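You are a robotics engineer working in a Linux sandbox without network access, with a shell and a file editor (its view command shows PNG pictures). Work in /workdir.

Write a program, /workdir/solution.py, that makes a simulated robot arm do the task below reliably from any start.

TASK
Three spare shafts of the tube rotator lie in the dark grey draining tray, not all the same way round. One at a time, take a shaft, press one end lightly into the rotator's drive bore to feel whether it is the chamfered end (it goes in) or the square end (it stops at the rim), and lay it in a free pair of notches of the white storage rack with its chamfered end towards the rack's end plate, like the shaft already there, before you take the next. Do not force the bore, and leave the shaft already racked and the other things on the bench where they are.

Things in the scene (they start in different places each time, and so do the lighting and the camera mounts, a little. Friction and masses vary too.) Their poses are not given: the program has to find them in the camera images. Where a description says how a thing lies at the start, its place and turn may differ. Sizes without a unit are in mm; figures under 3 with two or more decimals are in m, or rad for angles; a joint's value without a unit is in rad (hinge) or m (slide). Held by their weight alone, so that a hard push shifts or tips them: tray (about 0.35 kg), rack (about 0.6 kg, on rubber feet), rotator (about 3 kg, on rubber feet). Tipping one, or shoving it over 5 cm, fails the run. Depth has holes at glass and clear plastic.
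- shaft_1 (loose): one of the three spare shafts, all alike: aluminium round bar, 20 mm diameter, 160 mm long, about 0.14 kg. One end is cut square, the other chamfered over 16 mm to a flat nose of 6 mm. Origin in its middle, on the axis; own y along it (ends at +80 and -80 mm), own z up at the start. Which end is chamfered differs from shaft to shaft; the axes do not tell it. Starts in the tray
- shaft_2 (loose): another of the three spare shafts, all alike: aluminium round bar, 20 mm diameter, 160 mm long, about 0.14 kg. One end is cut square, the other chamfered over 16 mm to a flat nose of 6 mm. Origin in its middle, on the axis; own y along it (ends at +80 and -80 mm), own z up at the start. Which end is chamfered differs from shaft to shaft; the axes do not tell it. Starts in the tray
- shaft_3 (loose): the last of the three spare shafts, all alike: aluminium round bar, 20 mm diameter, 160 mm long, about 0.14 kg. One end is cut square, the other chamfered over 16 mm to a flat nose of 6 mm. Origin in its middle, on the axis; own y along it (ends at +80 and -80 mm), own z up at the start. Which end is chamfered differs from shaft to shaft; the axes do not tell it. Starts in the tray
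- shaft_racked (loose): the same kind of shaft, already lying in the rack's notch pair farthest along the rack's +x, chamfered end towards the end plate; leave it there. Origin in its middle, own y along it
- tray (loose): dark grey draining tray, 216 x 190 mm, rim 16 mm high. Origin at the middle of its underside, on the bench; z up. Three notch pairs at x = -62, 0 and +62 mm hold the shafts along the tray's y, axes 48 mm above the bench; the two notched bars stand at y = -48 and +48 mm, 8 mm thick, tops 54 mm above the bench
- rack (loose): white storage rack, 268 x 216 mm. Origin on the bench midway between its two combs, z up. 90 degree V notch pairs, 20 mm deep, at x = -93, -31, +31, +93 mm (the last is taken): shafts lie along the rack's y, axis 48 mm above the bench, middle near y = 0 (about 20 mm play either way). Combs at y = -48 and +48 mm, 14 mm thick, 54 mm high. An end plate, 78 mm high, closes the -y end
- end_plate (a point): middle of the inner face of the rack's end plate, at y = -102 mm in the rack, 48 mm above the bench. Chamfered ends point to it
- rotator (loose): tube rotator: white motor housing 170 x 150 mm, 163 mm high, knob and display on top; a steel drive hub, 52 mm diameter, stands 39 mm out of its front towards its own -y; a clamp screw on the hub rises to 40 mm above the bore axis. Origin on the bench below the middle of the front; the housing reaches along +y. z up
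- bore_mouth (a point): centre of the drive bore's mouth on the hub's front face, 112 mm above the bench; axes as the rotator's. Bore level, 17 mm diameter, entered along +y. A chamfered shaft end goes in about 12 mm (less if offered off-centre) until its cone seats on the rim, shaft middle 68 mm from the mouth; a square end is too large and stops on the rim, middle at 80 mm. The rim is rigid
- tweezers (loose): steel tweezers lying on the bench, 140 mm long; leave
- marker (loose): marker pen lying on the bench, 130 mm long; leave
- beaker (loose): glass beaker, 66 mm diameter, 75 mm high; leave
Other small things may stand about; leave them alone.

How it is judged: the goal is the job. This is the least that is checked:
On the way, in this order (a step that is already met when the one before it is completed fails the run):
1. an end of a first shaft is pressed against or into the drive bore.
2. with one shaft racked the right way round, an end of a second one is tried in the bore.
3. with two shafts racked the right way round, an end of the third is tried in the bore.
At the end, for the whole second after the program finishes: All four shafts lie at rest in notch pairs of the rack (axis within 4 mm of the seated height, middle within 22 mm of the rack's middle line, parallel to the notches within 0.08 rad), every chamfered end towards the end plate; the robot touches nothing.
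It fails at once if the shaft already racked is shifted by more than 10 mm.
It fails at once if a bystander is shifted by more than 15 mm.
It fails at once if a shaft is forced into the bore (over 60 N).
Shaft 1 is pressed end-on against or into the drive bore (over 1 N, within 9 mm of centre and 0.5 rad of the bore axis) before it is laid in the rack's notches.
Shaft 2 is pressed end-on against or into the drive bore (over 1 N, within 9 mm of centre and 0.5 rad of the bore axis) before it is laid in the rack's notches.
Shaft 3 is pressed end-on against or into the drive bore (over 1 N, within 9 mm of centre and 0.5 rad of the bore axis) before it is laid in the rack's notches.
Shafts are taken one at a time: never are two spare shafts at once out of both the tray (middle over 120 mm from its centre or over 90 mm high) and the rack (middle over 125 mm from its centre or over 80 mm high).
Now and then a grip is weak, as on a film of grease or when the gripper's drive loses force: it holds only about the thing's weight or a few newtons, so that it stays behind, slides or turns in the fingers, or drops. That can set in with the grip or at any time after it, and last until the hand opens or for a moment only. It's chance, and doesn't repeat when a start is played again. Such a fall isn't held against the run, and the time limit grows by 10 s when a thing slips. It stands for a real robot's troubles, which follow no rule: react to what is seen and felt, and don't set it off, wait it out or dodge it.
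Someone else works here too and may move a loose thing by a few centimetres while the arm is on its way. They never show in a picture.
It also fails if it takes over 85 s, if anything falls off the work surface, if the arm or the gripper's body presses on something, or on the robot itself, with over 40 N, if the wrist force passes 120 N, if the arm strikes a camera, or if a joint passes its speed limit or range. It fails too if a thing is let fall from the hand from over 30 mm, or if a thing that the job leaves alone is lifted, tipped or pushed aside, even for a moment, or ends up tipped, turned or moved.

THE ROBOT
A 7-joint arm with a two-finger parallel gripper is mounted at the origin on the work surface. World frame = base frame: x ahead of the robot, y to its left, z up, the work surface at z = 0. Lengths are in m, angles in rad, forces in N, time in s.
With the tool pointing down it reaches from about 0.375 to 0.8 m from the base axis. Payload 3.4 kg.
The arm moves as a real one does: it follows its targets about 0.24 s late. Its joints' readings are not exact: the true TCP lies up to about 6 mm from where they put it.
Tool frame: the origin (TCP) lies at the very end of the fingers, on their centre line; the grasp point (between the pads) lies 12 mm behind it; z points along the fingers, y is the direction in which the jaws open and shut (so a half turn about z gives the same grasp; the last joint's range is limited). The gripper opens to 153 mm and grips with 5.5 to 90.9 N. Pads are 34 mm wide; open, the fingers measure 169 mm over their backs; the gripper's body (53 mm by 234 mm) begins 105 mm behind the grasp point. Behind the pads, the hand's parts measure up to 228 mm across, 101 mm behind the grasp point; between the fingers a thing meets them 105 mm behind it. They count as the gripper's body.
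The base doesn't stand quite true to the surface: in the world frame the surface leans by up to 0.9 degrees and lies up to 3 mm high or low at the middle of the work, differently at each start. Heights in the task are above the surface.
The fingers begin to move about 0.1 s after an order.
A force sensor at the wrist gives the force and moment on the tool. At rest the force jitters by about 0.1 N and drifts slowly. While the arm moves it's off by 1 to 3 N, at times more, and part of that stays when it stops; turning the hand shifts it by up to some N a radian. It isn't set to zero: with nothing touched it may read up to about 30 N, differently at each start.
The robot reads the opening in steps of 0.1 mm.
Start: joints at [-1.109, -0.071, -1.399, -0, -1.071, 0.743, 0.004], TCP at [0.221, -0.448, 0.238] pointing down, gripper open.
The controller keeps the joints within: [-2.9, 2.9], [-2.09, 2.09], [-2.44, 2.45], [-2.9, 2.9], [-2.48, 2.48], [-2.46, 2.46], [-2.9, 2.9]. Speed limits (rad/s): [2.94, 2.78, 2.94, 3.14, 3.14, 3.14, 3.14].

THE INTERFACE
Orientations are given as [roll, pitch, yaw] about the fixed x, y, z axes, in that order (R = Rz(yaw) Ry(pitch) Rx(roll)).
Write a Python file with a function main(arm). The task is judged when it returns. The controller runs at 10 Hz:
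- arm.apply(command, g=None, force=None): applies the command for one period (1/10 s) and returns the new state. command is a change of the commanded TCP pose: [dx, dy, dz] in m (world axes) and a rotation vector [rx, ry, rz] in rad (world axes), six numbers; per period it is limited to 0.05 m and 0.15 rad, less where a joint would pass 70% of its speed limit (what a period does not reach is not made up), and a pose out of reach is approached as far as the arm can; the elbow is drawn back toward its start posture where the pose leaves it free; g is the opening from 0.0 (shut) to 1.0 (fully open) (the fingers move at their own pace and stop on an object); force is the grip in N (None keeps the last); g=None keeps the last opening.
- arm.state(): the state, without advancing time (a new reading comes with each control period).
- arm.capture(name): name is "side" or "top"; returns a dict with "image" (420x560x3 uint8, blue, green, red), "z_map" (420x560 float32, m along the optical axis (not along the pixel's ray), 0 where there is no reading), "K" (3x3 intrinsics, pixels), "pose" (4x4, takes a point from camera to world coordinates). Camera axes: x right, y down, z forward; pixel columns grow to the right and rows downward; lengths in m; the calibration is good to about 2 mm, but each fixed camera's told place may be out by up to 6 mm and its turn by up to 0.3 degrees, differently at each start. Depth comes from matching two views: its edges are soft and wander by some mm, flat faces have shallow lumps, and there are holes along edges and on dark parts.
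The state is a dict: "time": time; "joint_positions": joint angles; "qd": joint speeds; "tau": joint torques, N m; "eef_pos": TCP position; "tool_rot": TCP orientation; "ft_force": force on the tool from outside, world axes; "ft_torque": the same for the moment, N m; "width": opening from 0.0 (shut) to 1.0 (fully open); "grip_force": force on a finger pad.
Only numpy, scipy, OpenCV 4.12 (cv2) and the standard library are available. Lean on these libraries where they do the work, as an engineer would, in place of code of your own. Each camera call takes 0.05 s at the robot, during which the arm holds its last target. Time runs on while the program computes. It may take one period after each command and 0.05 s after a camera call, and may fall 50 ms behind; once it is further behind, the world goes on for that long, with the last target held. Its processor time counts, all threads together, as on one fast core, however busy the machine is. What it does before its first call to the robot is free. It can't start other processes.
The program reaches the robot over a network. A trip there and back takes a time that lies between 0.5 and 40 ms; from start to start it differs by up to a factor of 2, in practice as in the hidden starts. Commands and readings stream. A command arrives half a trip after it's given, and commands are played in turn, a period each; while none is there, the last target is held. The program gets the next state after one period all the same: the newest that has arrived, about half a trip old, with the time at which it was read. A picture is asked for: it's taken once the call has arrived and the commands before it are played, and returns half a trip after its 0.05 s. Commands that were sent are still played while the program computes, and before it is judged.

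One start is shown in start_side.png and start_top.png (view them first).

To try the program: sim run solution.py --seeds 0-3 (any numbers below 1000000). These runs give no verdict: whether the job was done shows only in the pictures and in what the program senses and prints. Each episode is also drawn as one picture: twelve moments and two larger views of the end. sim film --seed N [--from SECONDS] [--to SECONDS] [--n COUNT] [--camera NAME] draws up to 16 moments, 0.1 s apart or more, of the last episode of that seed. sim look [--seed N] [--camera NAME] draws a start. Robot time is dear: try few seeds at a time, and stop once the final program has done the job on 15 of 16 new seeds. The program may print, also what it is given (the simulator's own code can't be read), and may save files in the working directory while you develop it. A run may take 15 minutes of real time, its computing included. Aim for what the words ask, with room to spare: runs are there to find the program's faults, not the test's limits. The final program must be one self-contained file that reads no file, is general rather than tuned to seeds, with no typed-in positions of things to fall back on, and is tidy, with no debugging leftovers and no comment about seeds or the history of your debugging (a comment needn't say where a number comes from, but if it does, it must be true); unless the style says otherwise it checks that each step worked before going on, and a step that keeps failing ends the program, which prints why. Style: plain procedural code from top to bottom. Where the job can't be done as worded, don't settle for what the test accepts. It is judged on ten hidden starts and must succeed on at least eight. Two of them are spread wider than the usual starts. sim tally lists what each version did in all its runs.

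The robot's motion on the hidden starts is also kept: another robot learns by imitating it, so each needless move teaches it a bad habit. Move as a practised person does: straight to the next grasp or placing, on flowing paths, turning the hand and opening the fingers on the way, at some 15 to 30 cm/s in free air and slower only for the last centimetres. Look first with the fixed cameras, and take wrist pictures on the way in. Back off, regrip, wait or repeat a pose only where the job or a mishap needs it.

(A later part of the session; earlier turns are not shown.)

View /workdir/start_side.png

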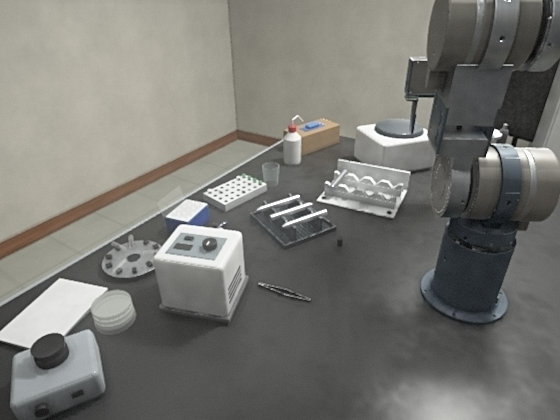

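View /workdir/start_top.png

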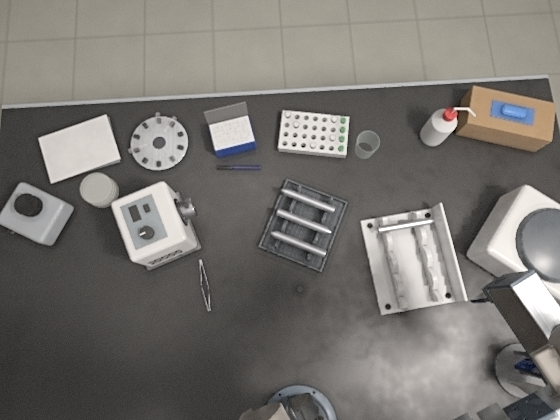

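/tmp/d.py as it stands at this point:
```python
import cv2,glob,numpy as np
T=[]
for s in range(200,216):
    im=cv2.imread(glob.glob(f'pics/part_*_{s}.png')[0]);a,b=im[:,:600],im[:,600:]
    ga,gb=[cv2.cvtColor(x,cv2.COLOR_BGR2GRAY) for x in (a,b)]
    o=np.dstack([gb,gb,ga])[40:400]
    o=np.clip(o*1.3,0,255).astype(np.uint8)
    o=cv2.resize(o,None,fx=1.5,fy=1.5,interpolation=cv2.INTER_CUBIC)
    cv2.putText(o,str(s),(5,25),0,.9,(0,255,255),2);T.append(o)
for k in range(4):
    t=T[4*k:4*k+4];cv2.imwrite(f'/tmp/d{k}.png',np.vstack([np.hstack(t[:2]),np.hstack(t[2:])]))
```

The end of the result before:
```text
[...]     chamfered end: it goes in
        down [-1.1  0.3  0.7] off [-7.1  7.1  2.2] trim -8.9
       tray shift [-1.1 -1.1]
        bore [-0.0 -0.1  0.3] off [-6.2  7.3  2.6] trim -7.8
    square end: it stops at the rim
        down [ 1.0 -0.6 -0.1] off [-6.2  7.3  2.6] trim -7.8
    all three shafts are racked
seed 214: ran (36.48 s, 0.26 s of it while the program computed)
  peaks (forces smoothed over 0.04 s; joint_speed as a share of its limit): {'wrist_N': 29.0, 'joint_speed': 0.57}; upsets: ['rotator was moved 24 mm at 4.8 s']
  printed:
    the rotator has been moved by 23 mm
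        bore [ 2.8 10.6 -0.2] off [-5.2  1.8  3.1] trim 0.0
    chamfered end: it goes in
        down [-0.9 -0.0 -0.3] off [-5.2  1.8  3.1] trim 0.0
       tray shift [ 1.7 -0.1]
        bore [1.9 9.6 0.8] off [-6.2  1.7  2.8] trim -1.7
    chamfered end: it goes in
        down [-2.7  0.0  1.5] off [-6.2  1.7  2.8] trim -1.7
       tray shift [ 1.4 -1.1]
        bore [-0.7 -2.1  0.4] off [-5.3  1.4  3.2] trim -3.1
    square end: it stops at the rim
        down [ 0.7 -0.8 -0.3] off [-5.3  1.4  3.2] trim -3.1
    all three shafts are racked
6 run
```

```bash
cd /workdir && sed -i 's/^MAX_TRIM = 0.012  # .*/MAX_TRIM = 0.015  # a longer slide of the tray is put down to someone else/' solution.py && diff v12.py solution.py; sim run solution.py --seeds 300-307 | tee g1.txt | grep -v drawn
```

```text
50a51
> MAX_TRIM = 0.015  # a longer slide of the tray is put down to someone else
116c117,118
<     shaft lying there; bias: camera -> how its pose there differs from that in the top view.
---
>     shaft lying there; bias: camera -> how its pose there differs from that in the top view;
>     trim: how far along its x the hand has found its notches to be from where they are seen.
119c121
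<             "shafts": shafts, "pose": None, "bias": {"top": 0.0, "side": 0.0}}
---
>             "shafts": shafts, "pose": None, "bias": {"top": 0.0, "side": 0.0}, "trim": 0.0}
596a599,600
>         aside = np.mean([to_local(tray["pose"], shaft[:3])[0] - x for x, (shaft, _) in readings.items()])
>         tray["pose"][:2] = to_scene(tray["pose"], (aside, 0, 0))[:2]
600a605,614
> def trim_tray(job, view):
>     """Read the tray again. An off-centre grasp slides it by the hand's error, which is learnt from that."""
>     tray = job["tray"]
>     before = tray["pose"].copy()
>     read_tray(job, view)
>     slid = to_local(before, np.r_[tray["pose"][:2], 0])
>     if np.linalg.norm(slid) < MAX_TRIM:
>         tray["trim"] = np.clip(tray["trim"] - slid[0], -MAX_TRIM, MAX_TRIM)
> 
> 
650d663
<         "trim": 0.0,            # how far along the rack's x its notches were felt to be from where seen
762c775
<         return grasp_on(job, seat_of(tray, notch, np.clip(y, -BETWEEN_BARS, BETWEEN_BARS)))
---
>         return grasp_on(job, seat_of(tray, notch + tray["trim"], np.clip(y, -BETWEEN_BARS, BETWEEN_BARS)))
895c908
<         shaft = seat_of(rack, notch + job["trim"])
---
>         shaft = seat_of(rack, notch + rack["trim"])
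902c915
<         job["trim"] = to_local(rack["pose"], hand_pose(job)[:3])[0] - notch
---
>         rack["trim"] = to_local(rack["pose"], hand_pose(job)[:3])[0] - notch
904c917
<         read_tray(job, look(job, "top"))
---
>         trim_tray(job, look(job, "top"))
922c935
<         hand = hand_for(job, seat_of(tray, notch, y))
---
>         hand = hand_for(job, seat_of(tray, notch + tray["trim"], y))
seed 300: ran (36.27 s, 0.26 s of it while the program computed)
  peaks (forces smoothed over 0.04 s; joint_speed as a share of its limit): {'wrist_N': 14.11, 'joint_speed': 0.56}; upsets: ['rotator was moved 15 mm at 4.8 s']
  printed:
    the rotator has been moved by 15 mm
    chamfered end: it goes in
    chamfered end: it goes in
    square end: it stops at the rim
    all three shafts are racked
seed 301: ran (35.58 s, 0.26 s of it while the program computed)
  peaks (forces smoothed over 0.04 s; joint_speed as a share of its limit): {'wrist_N': 18.41, 'joint_speed': 0.58}; upsets: ['rotator was moved 23 mm at 4.7 s']
  printed:
    the rotator has been moved by 23 mm
    chamfered end: it goes in
    chamfered end: it goes in
    square end: it stops at the rim
    all three shafts are racked
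seed 302: ran (34.7 s, 0.26 s of it while the program computed)
  peaks (forces smoothed over 0.04 s; joint_speed as a share of its limit): {'wrist_N': 11.3, 'joint_speed': 0.57}; upsets: ['rotator was moved 35 mm at 4.4 s']
  printed:
    the rotator has been moved by 35 mm
    square end: it stops at the rim
    chamfered end: it goes in
    chamfered end: it goes in
    all three shafts are racked
seed 303: ran (35.35 s, 0.26 s of it while the program computed)
  peaks (forces smoothed over 0.04 s; joint_speed as a share of its limit): {'wrist_N': 20.59, 'joint_speed': 0.53}
  printed:
    chamfered end: it goes in
    square end: it stops at the rim
    chamfered end: it goes in
    all three shafts are racked
seed 304: ran (35.28 s, 0.25 s of it while the program computed)
  peaks (forces smoothed over 0.04 s; joint_speed as a share of its limit): {'wrist_N': 25.45, 'joint_speed': 0.59}
  printed:
    square end: it stops at the rim
    chamfered end: it goes in
    chamfered end: it goes in
    all three shafts are racked
seed 305: ran (41.5 s, 0.34 s of it while the program computed)
  peaks (forces smoothed over 0.04 s; joint_speed as a share of its limit): {'wrist_N': 28.56, 'joint_speed': 0.58}; upsets: ['rotator was moved 32 mm at 4.5 s']
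  printed:
    the rotator has been moved by 32 mm
    chamfered end: it goes in
    12.2 s: the shaft may not be seated in the rack
    chamfered end: it goes in
    30.9 s: the grip has gone weak
    square end: it stops at the rim
    all three shafts are racked
seed 306: ran (35.52 s, 0.25 s of it while the program computed)
  peaks (forces smoothed over 0.04 s; joint_speed as a share of its limit): {'wrist_N': 27.16, 'joint_speed': 0.56}; upsets: ['rotator was moved 31 mm at 4.4 s']
  printed:
    the rotator has been moved by 31 mm
    chamfered end: it goes in
    chamfered end: it goes in
    square end: it stops at the rim
    all three shafts are racked
seed 307: ran (34.73 s, 0.26 s of it while the program computed)
  peaks (forces smoothed over 0.04 s; joint_speed as a share of its limit): {'wrist_N': 21.7, 'joint_speed': 0.53}
  printed:
    chamfered end: it goes in
    chamfered end: it goes in
    square end: it stops at the rim
    all three shafts are racked
8 run
```

```bash
cd /workdir && sim run solution.py --seeds 308-315 | tee g2.txt | grep -v drawn; sim tally | tail -2
for s in $(seq 300 315); do sim film --seed $s --n 2 --camera top >/dev/null; done; sed -i 's/range(200,216)/range(300,316)/' /tmp/d.py; python3 /tmp/d.py; python3 -c "
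import cv2,glob;print(cv2.imread(glob.glob('pics/film_*_305.png')[0]).shape)"; ls pics/film_*_305.png
```

```text
seed 308: ran (40.6 s, 0.25 s of it while the program computed)
  peaks (forces smoothed over 0.04 s; joint_speed as a share of its limit): {'wrist_N': 26.57, 'joint_speed': 0.55}; upsets: ['rotator was moved 21 mm at 8.9 s']
  printed:
    4.4 s: the grip has gone weak
    the rotator has been moved by 21 mm
    chamfered end: it goes in
    square end: it stops at the rim
    chamfered end: it goes in
    all three shafts are racked
seed 309: ran (34.6 s, 0.26 s of it while the program computed)
  peaks (forces smoothed over 0.04 s; joint_speed as a share of its limit): {'wrist_N': 15.57, 'joint_speed': 0.55}
  printed:
    chamfered end: it goes in
    chamfered end: it goes in
    square end: it stops at the rim
    all three shafts are racked
seed 310: ran (36.53 s, 0.27 s of it while the program computed)
  peaks (forces smoothed over 0.04 s; joint_speed as a share of its limit): {'wrist_N': 20.84, 'joint_speed': 0.56}
  printed:
    chamfered end: it goes in
    chamfered end: it goes in
    square end: it stops at the rim
    all three shafts are racked
seed 311: ran (36.36 s, 0.25 s of it while the program computed)
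  peaks (forces smoothed over 0.04 s; joint_speed as a share of its limit): {'wrist_N': 20.8, 'joint_speed': 0.57}
  printed:
    square end: it stops at the rim
    chamfered end: it goes in
    25.1 s: the grip has gone weak
    chamfered end: it goes in
    all three shafts are racked
seed 312: ran (35.73 s, 0.25 s of it while the program computed)
  peaks (forces smoothed over 0.04 s; joint_speed as a share of its limit): {'wrist_N': 27.91, 'joint_speed': 0.54}; upsets: ['rotator was moved 31 mm at 4.6 s']
  printed:
    the rotator has been moved by 30 mm
    chamfered end: it goes in
    square end: it stops at the rim
    chamfered end: it goes in
    all three shafts are racked
seed 313: ran (37.27 s, 0.25 s of it while the program computed)
  peaks (forces smoothed over 0.04 s; joint_speed as a share of its limit): {'wrist_N': 17.44, 'joint_speed': 0.6}; upsets: ['rotator was moved 16 mm at 4.6 s']
  printed:
    the rotator has been moved by 16 mm
    chamfered end: it goes in
    chamfered end: it goes in
    square end: it stops at the rim
    all three shafts are racked
seed 314: ran (44.1 s, 0.26 s of it while the program computed)
  peaks (forces smoothed over 0.04 s; joint_speed as a share of its limit): {'wrist_N': 27.18, 'joint_speed': 0.53}; upsets: ['rotator was moved 18 mm at 4.6 s']
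  printed:
    the rotator has been moved by 19 mm
    chamfered end: it goes in
    square end: it stops at the rim
    chamfered end: it goes in
    all three shafts are racked
seed 315: ran (35.93 s, 0.25 s of it while the program computed)
  peaks (forces smoothed over 0.04 s; joint_speed as a share of its limit): {'wrist_N': 25.94, 'joint_speed': 0.54}
  printed:
    square end: it stops at the rim
    chamfered end: it goes in
    chamfered end: it goes in
    all three shafts are racked
8 run
version 15, gr.py: 6 runs, on seeds 202-204,208,213-214; peak wrist force 32 N, highest fall 2 mm, largest shift of a thing to be left alone 8 mm
version 16, solution.py as it stands: 16 runs, on seeds 300-315; peak wrist force 29 N, highest fall 1 mm, largest shift of a thing to be left alone 6 mm
(1125, 1200, 3)
pics/film_121_305.png
```

```bash
cd /workdir && cat > /tmp/e.py <<'E'
import cv2,glob,numpy as np
T=[]
for s in range(300,316):
    im=cv2.imread(glob.glob(f'pics/film_*_{s}.png')[0])[675:]
    a=cv2.resize(im[90:290,230:430],None,fx=2,fy=2,interpolation=cv2.INTER_CUBIC) 
    b=cv2.resize(im[130:330,940:1140],None,fx=2,fy=2,interpolation=cv2.INTER_CUBIC)
    o=np.hstack([a,b]);cv2.putText(o,str(s),(5,25),0,.9,(0,255,255),2);T.append(o)
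for k in range(2):
    t=T[8*k:8*k+8];cv2.imwrite(f'/tmp/e{k}.png',np.vstack([np.hstack(t[i:i+2]) for i in range(0,8,2)]))
E
python3 /tmp/e.py; cp pics/film_*_314.png /tmp/f314.png
```

View /tmp/e0.png

View /tmp/e1.png

View /tmp/f314.png

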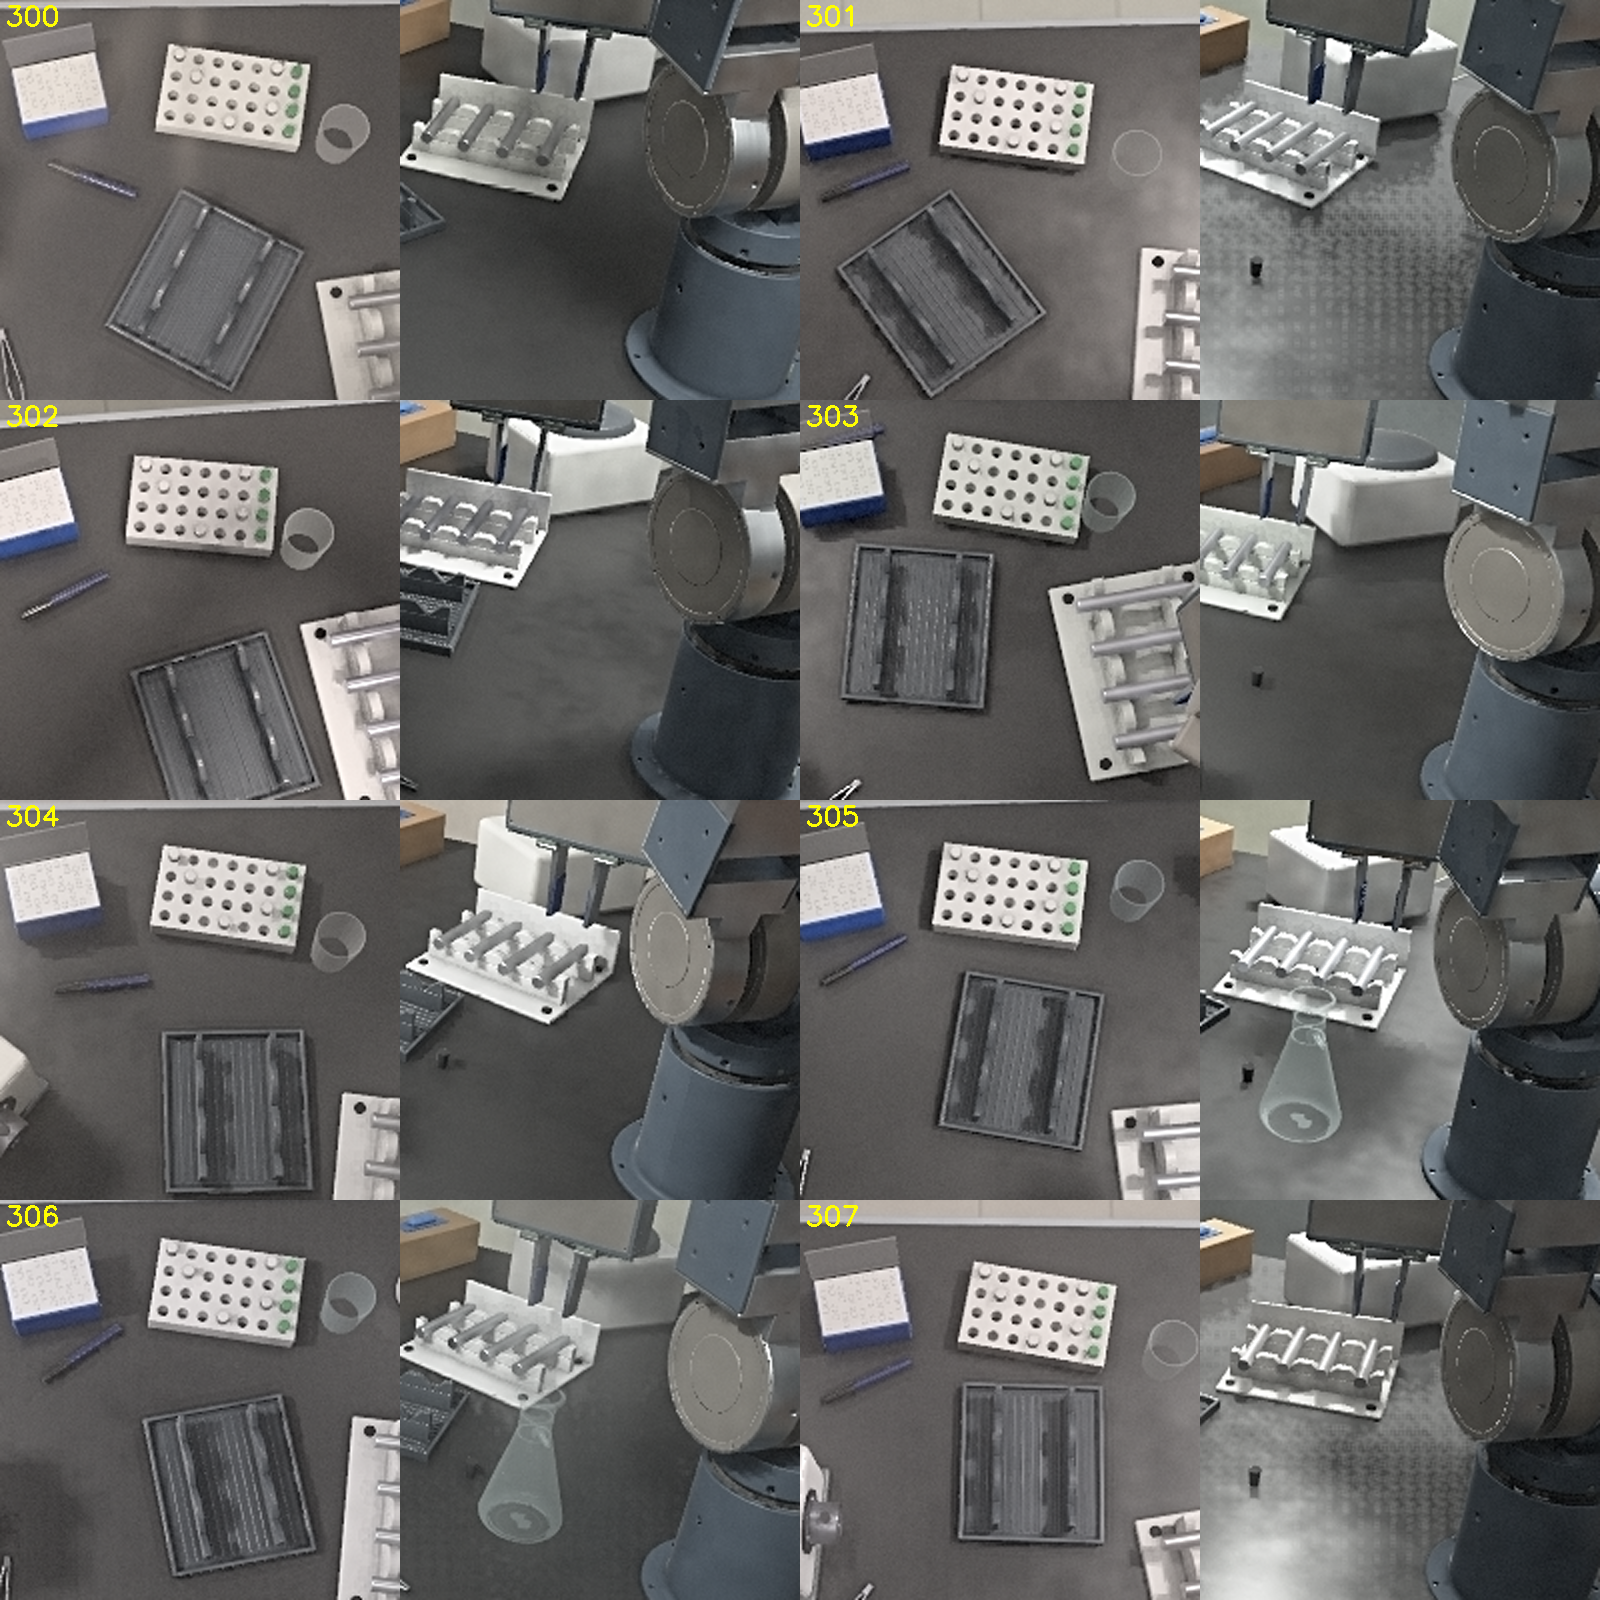

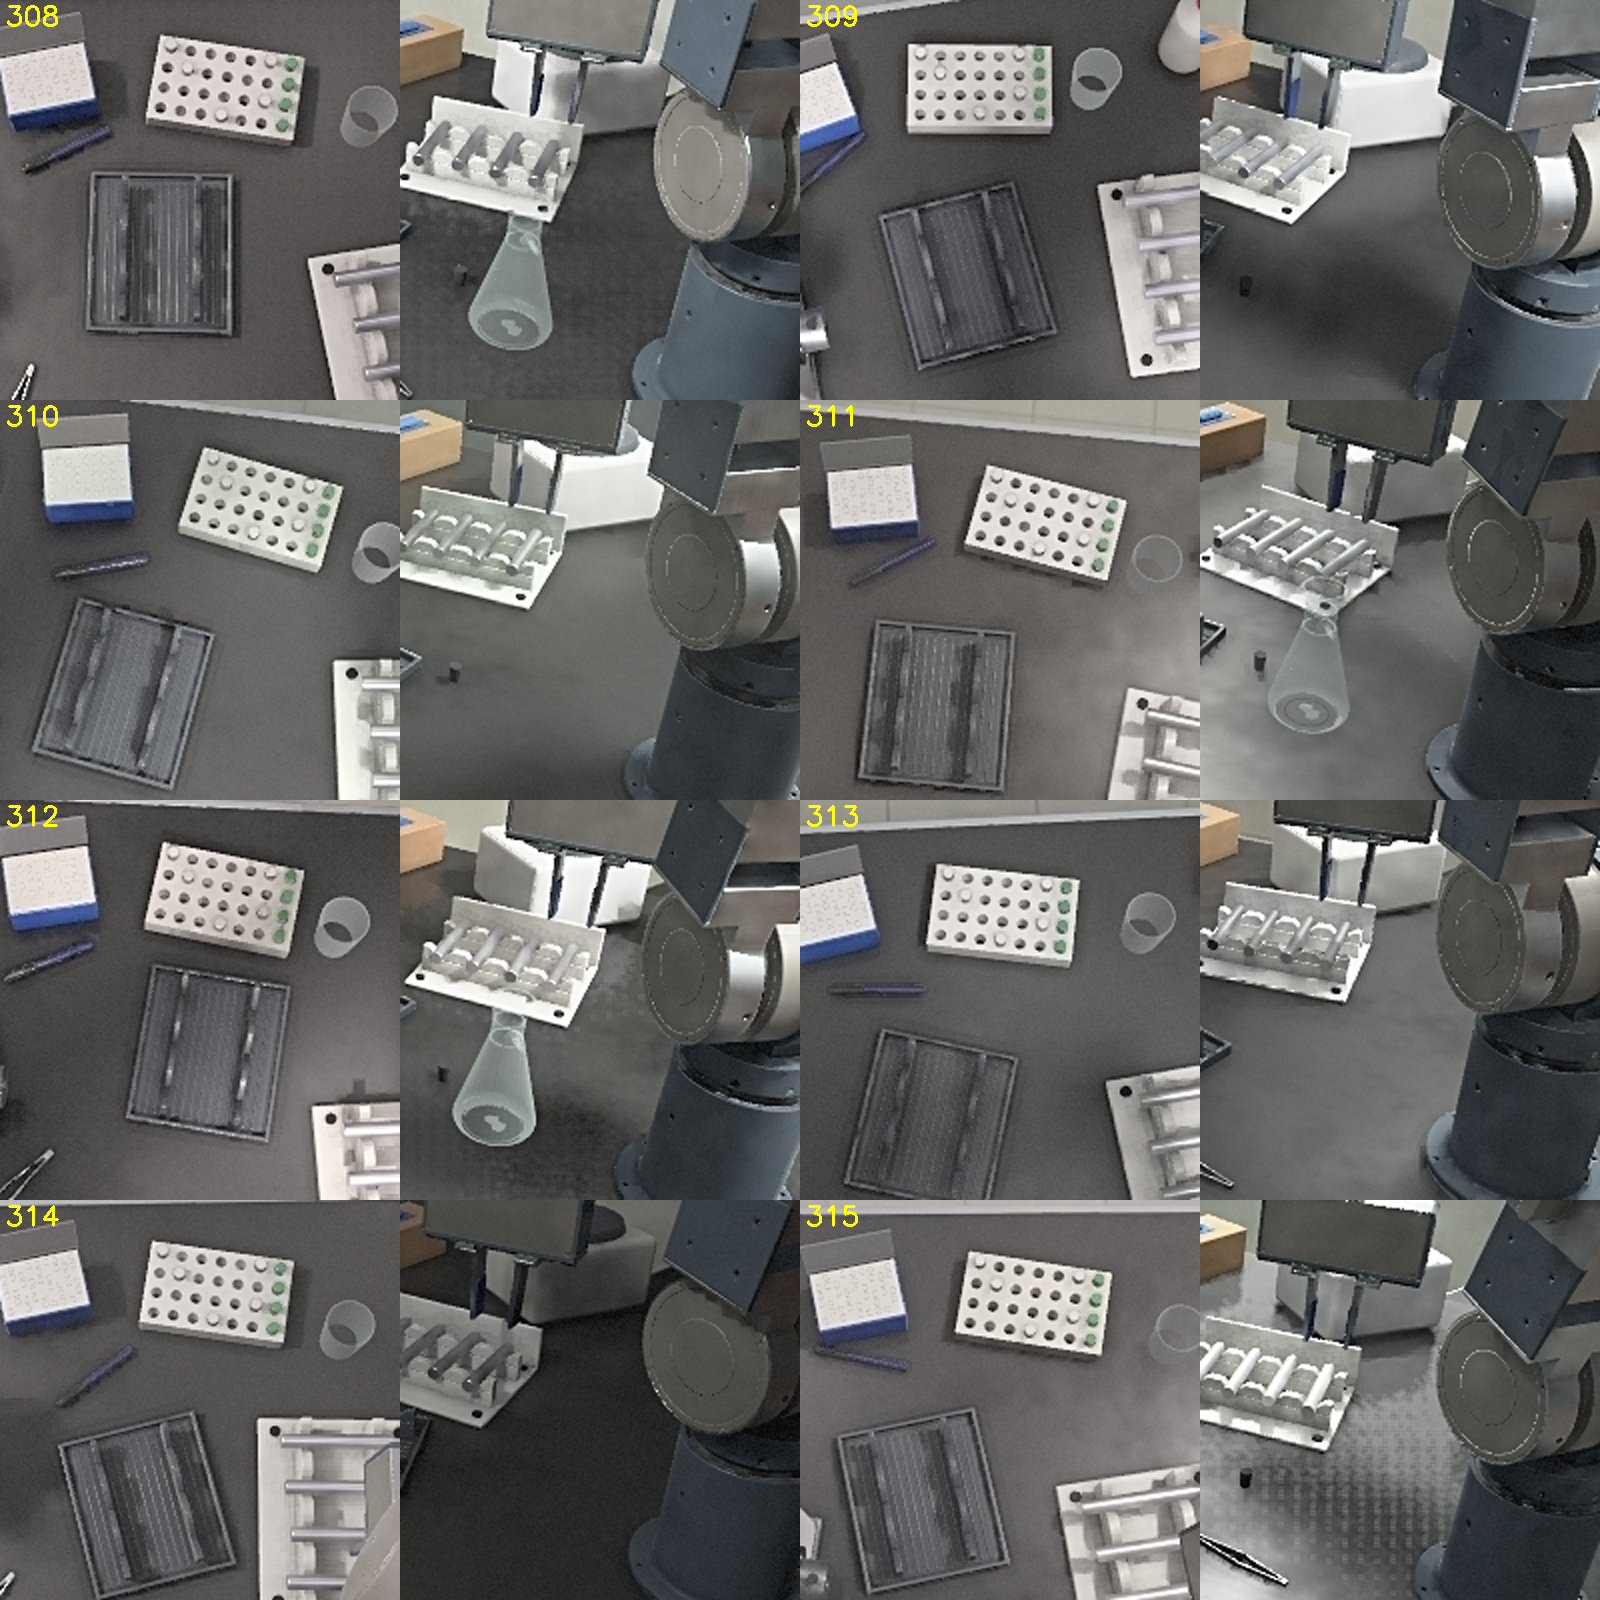

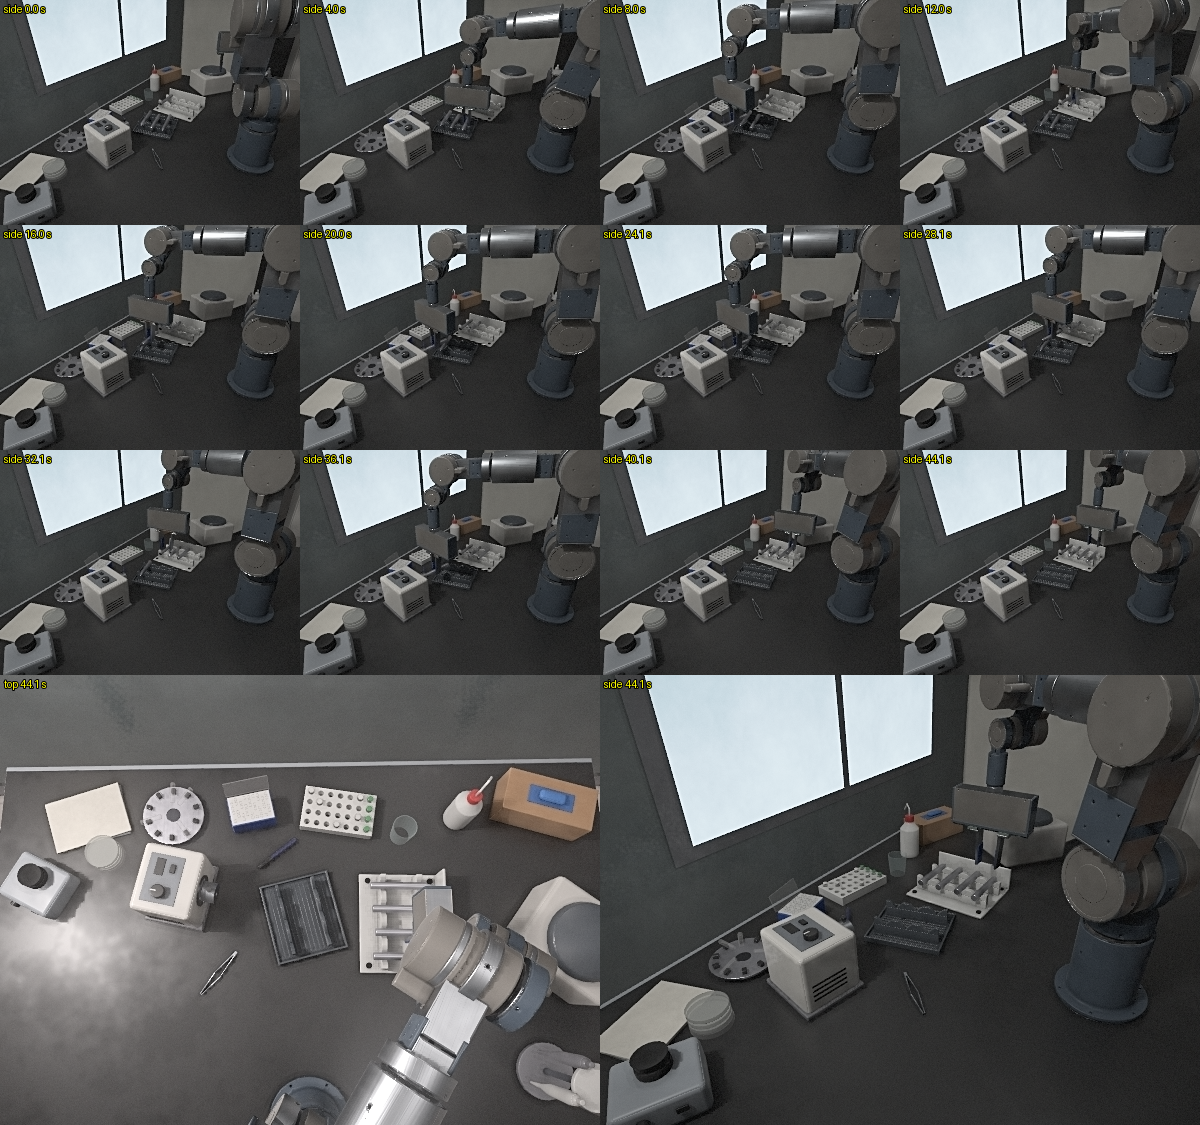

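```bash
cd /workdir && cat > /tmp/e.py <<'E'
import cv2,glob,numpy as np
T=[]
for s in range(300,316):
    im=cv2.imread(glob.glob(f'pics/film_*_{s}.png')[0])[675:]
    o=cv2.resize(im[160:330,340:510],None,fx=2.7,fy=2.7,interpolation=cv2.INTER_CUBIC) 
    cv2.putText(o,str(s),(5,25),0,.9,(0,255,255),2);T.append(o)
cv2.imwrite('/tmp/e0.png',np.vstack([np.hstack(T[i:i+4]) for i in range(0,16,4)]))
E
python3 /tmp/e.py; awk 'length>110' solution.py | wc -l; grep -n -i -E "seed|open\(|debug" solution.py; sim tally | tail -1
```

View /tmp/e0.png

```text
0
version 16, solution.py as it stands: 16 runs, on seeds 300-315; peak wrist force 29 N, highest fall 1 mm, largest shift of a thing to be left alone 6 mm
```

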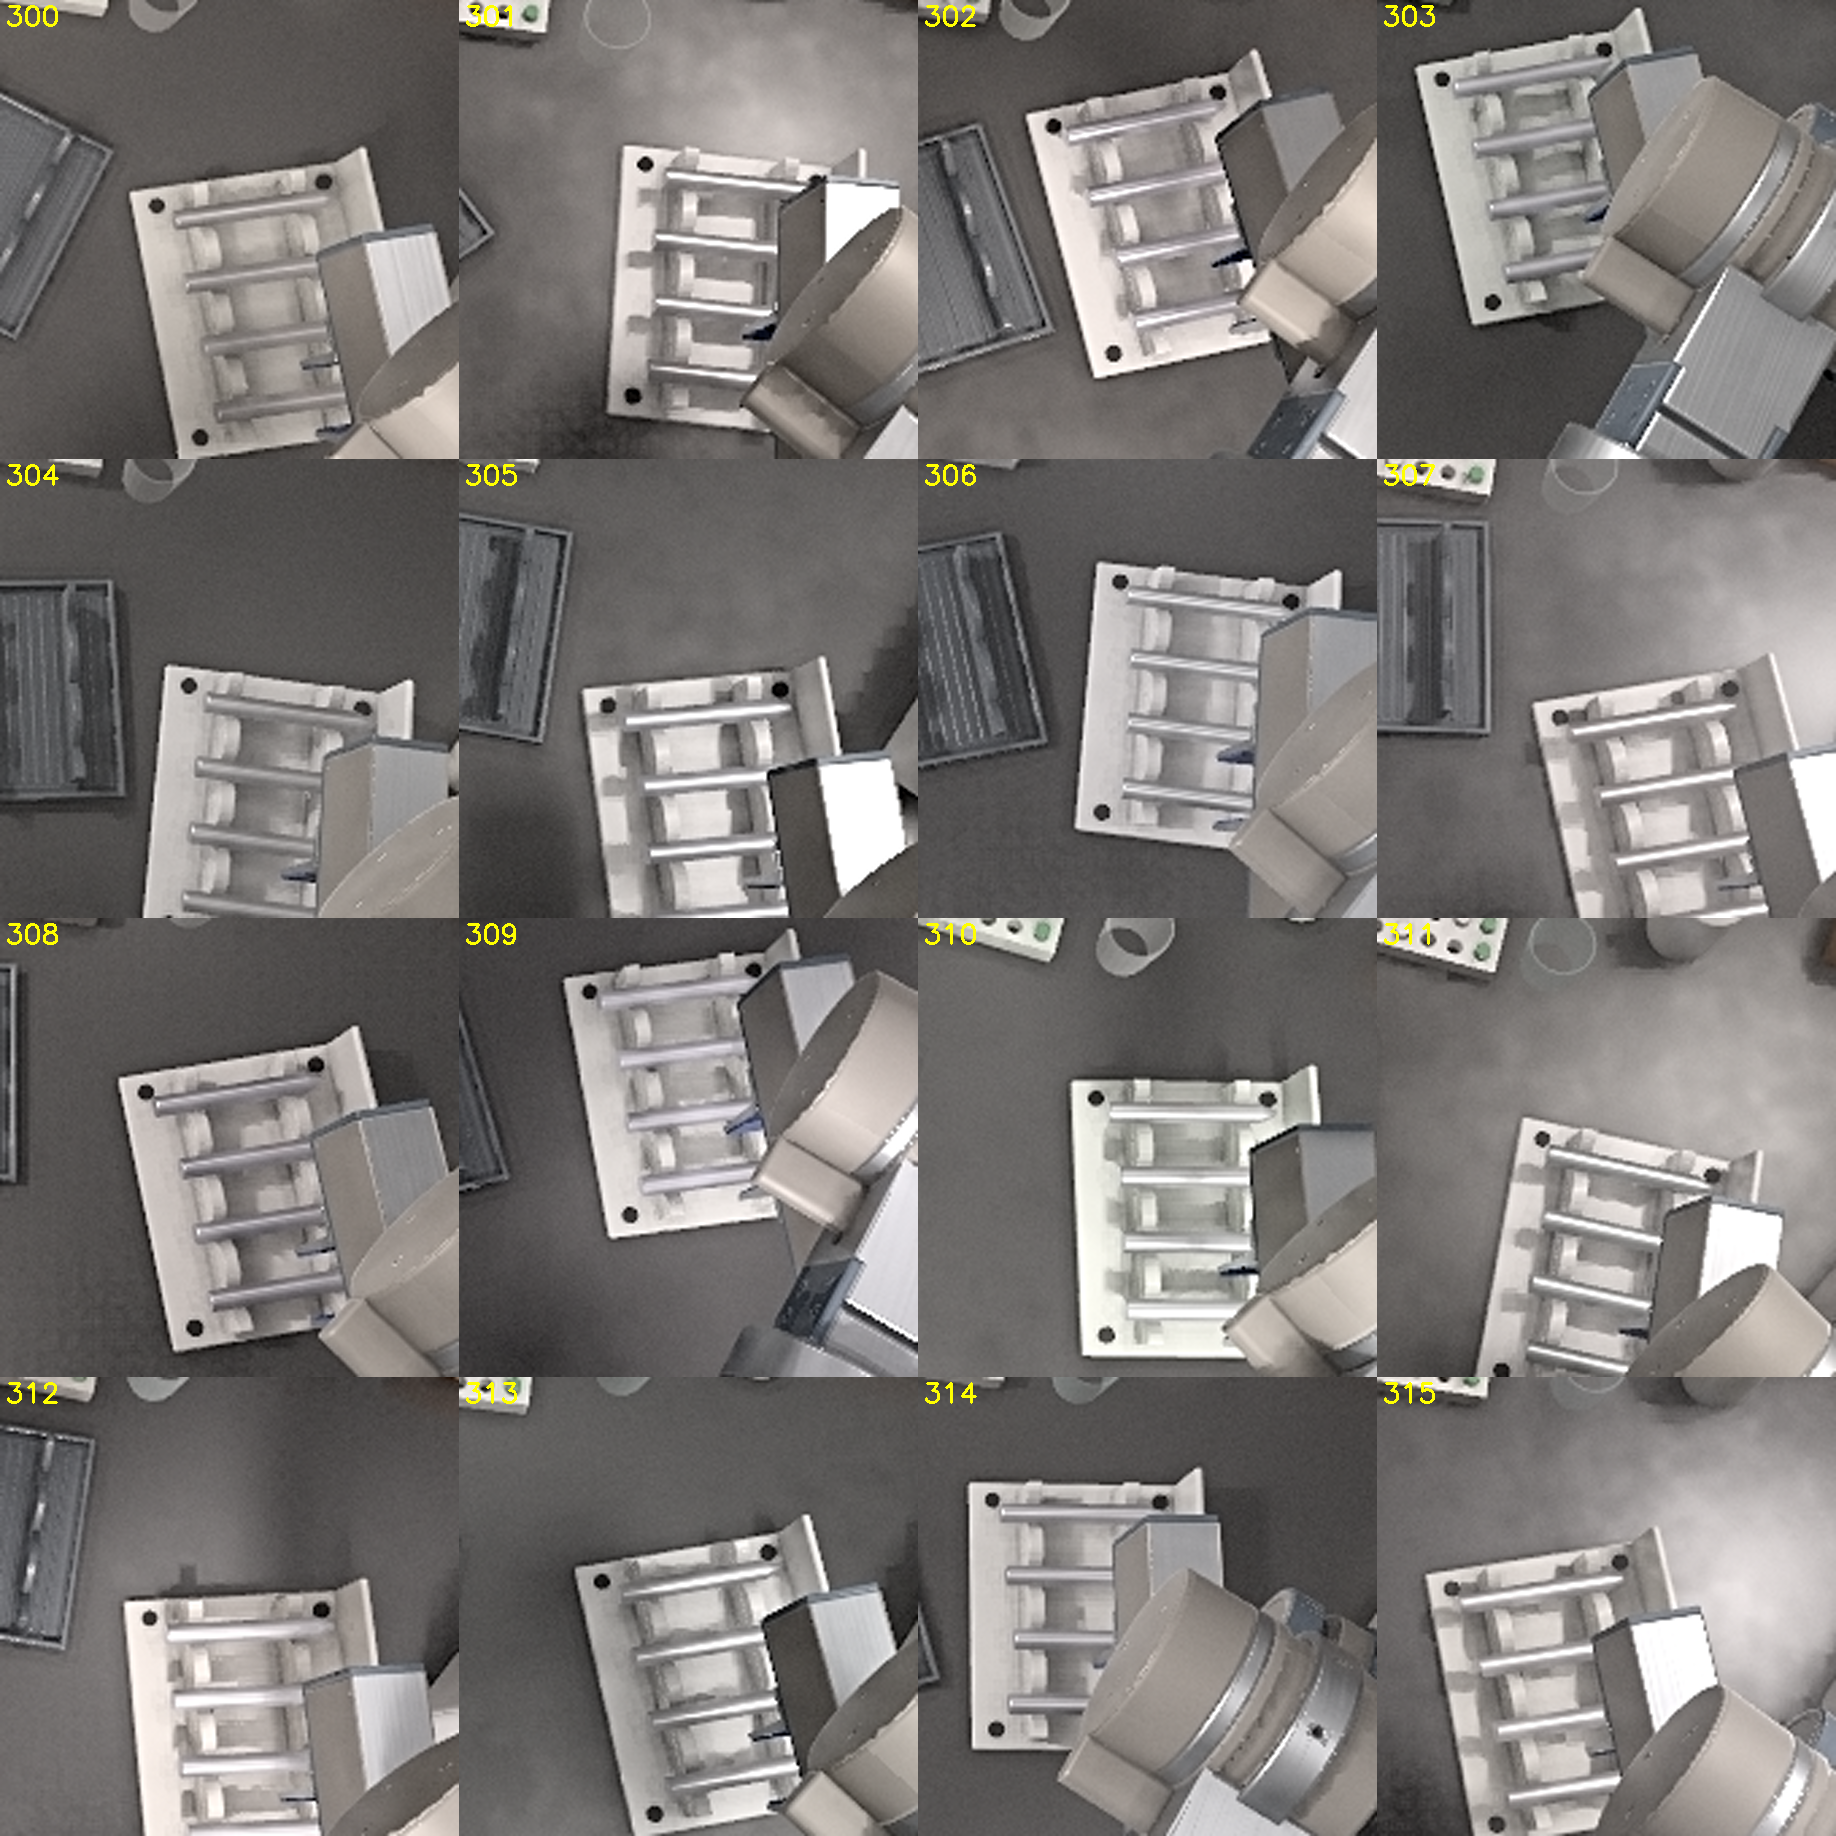

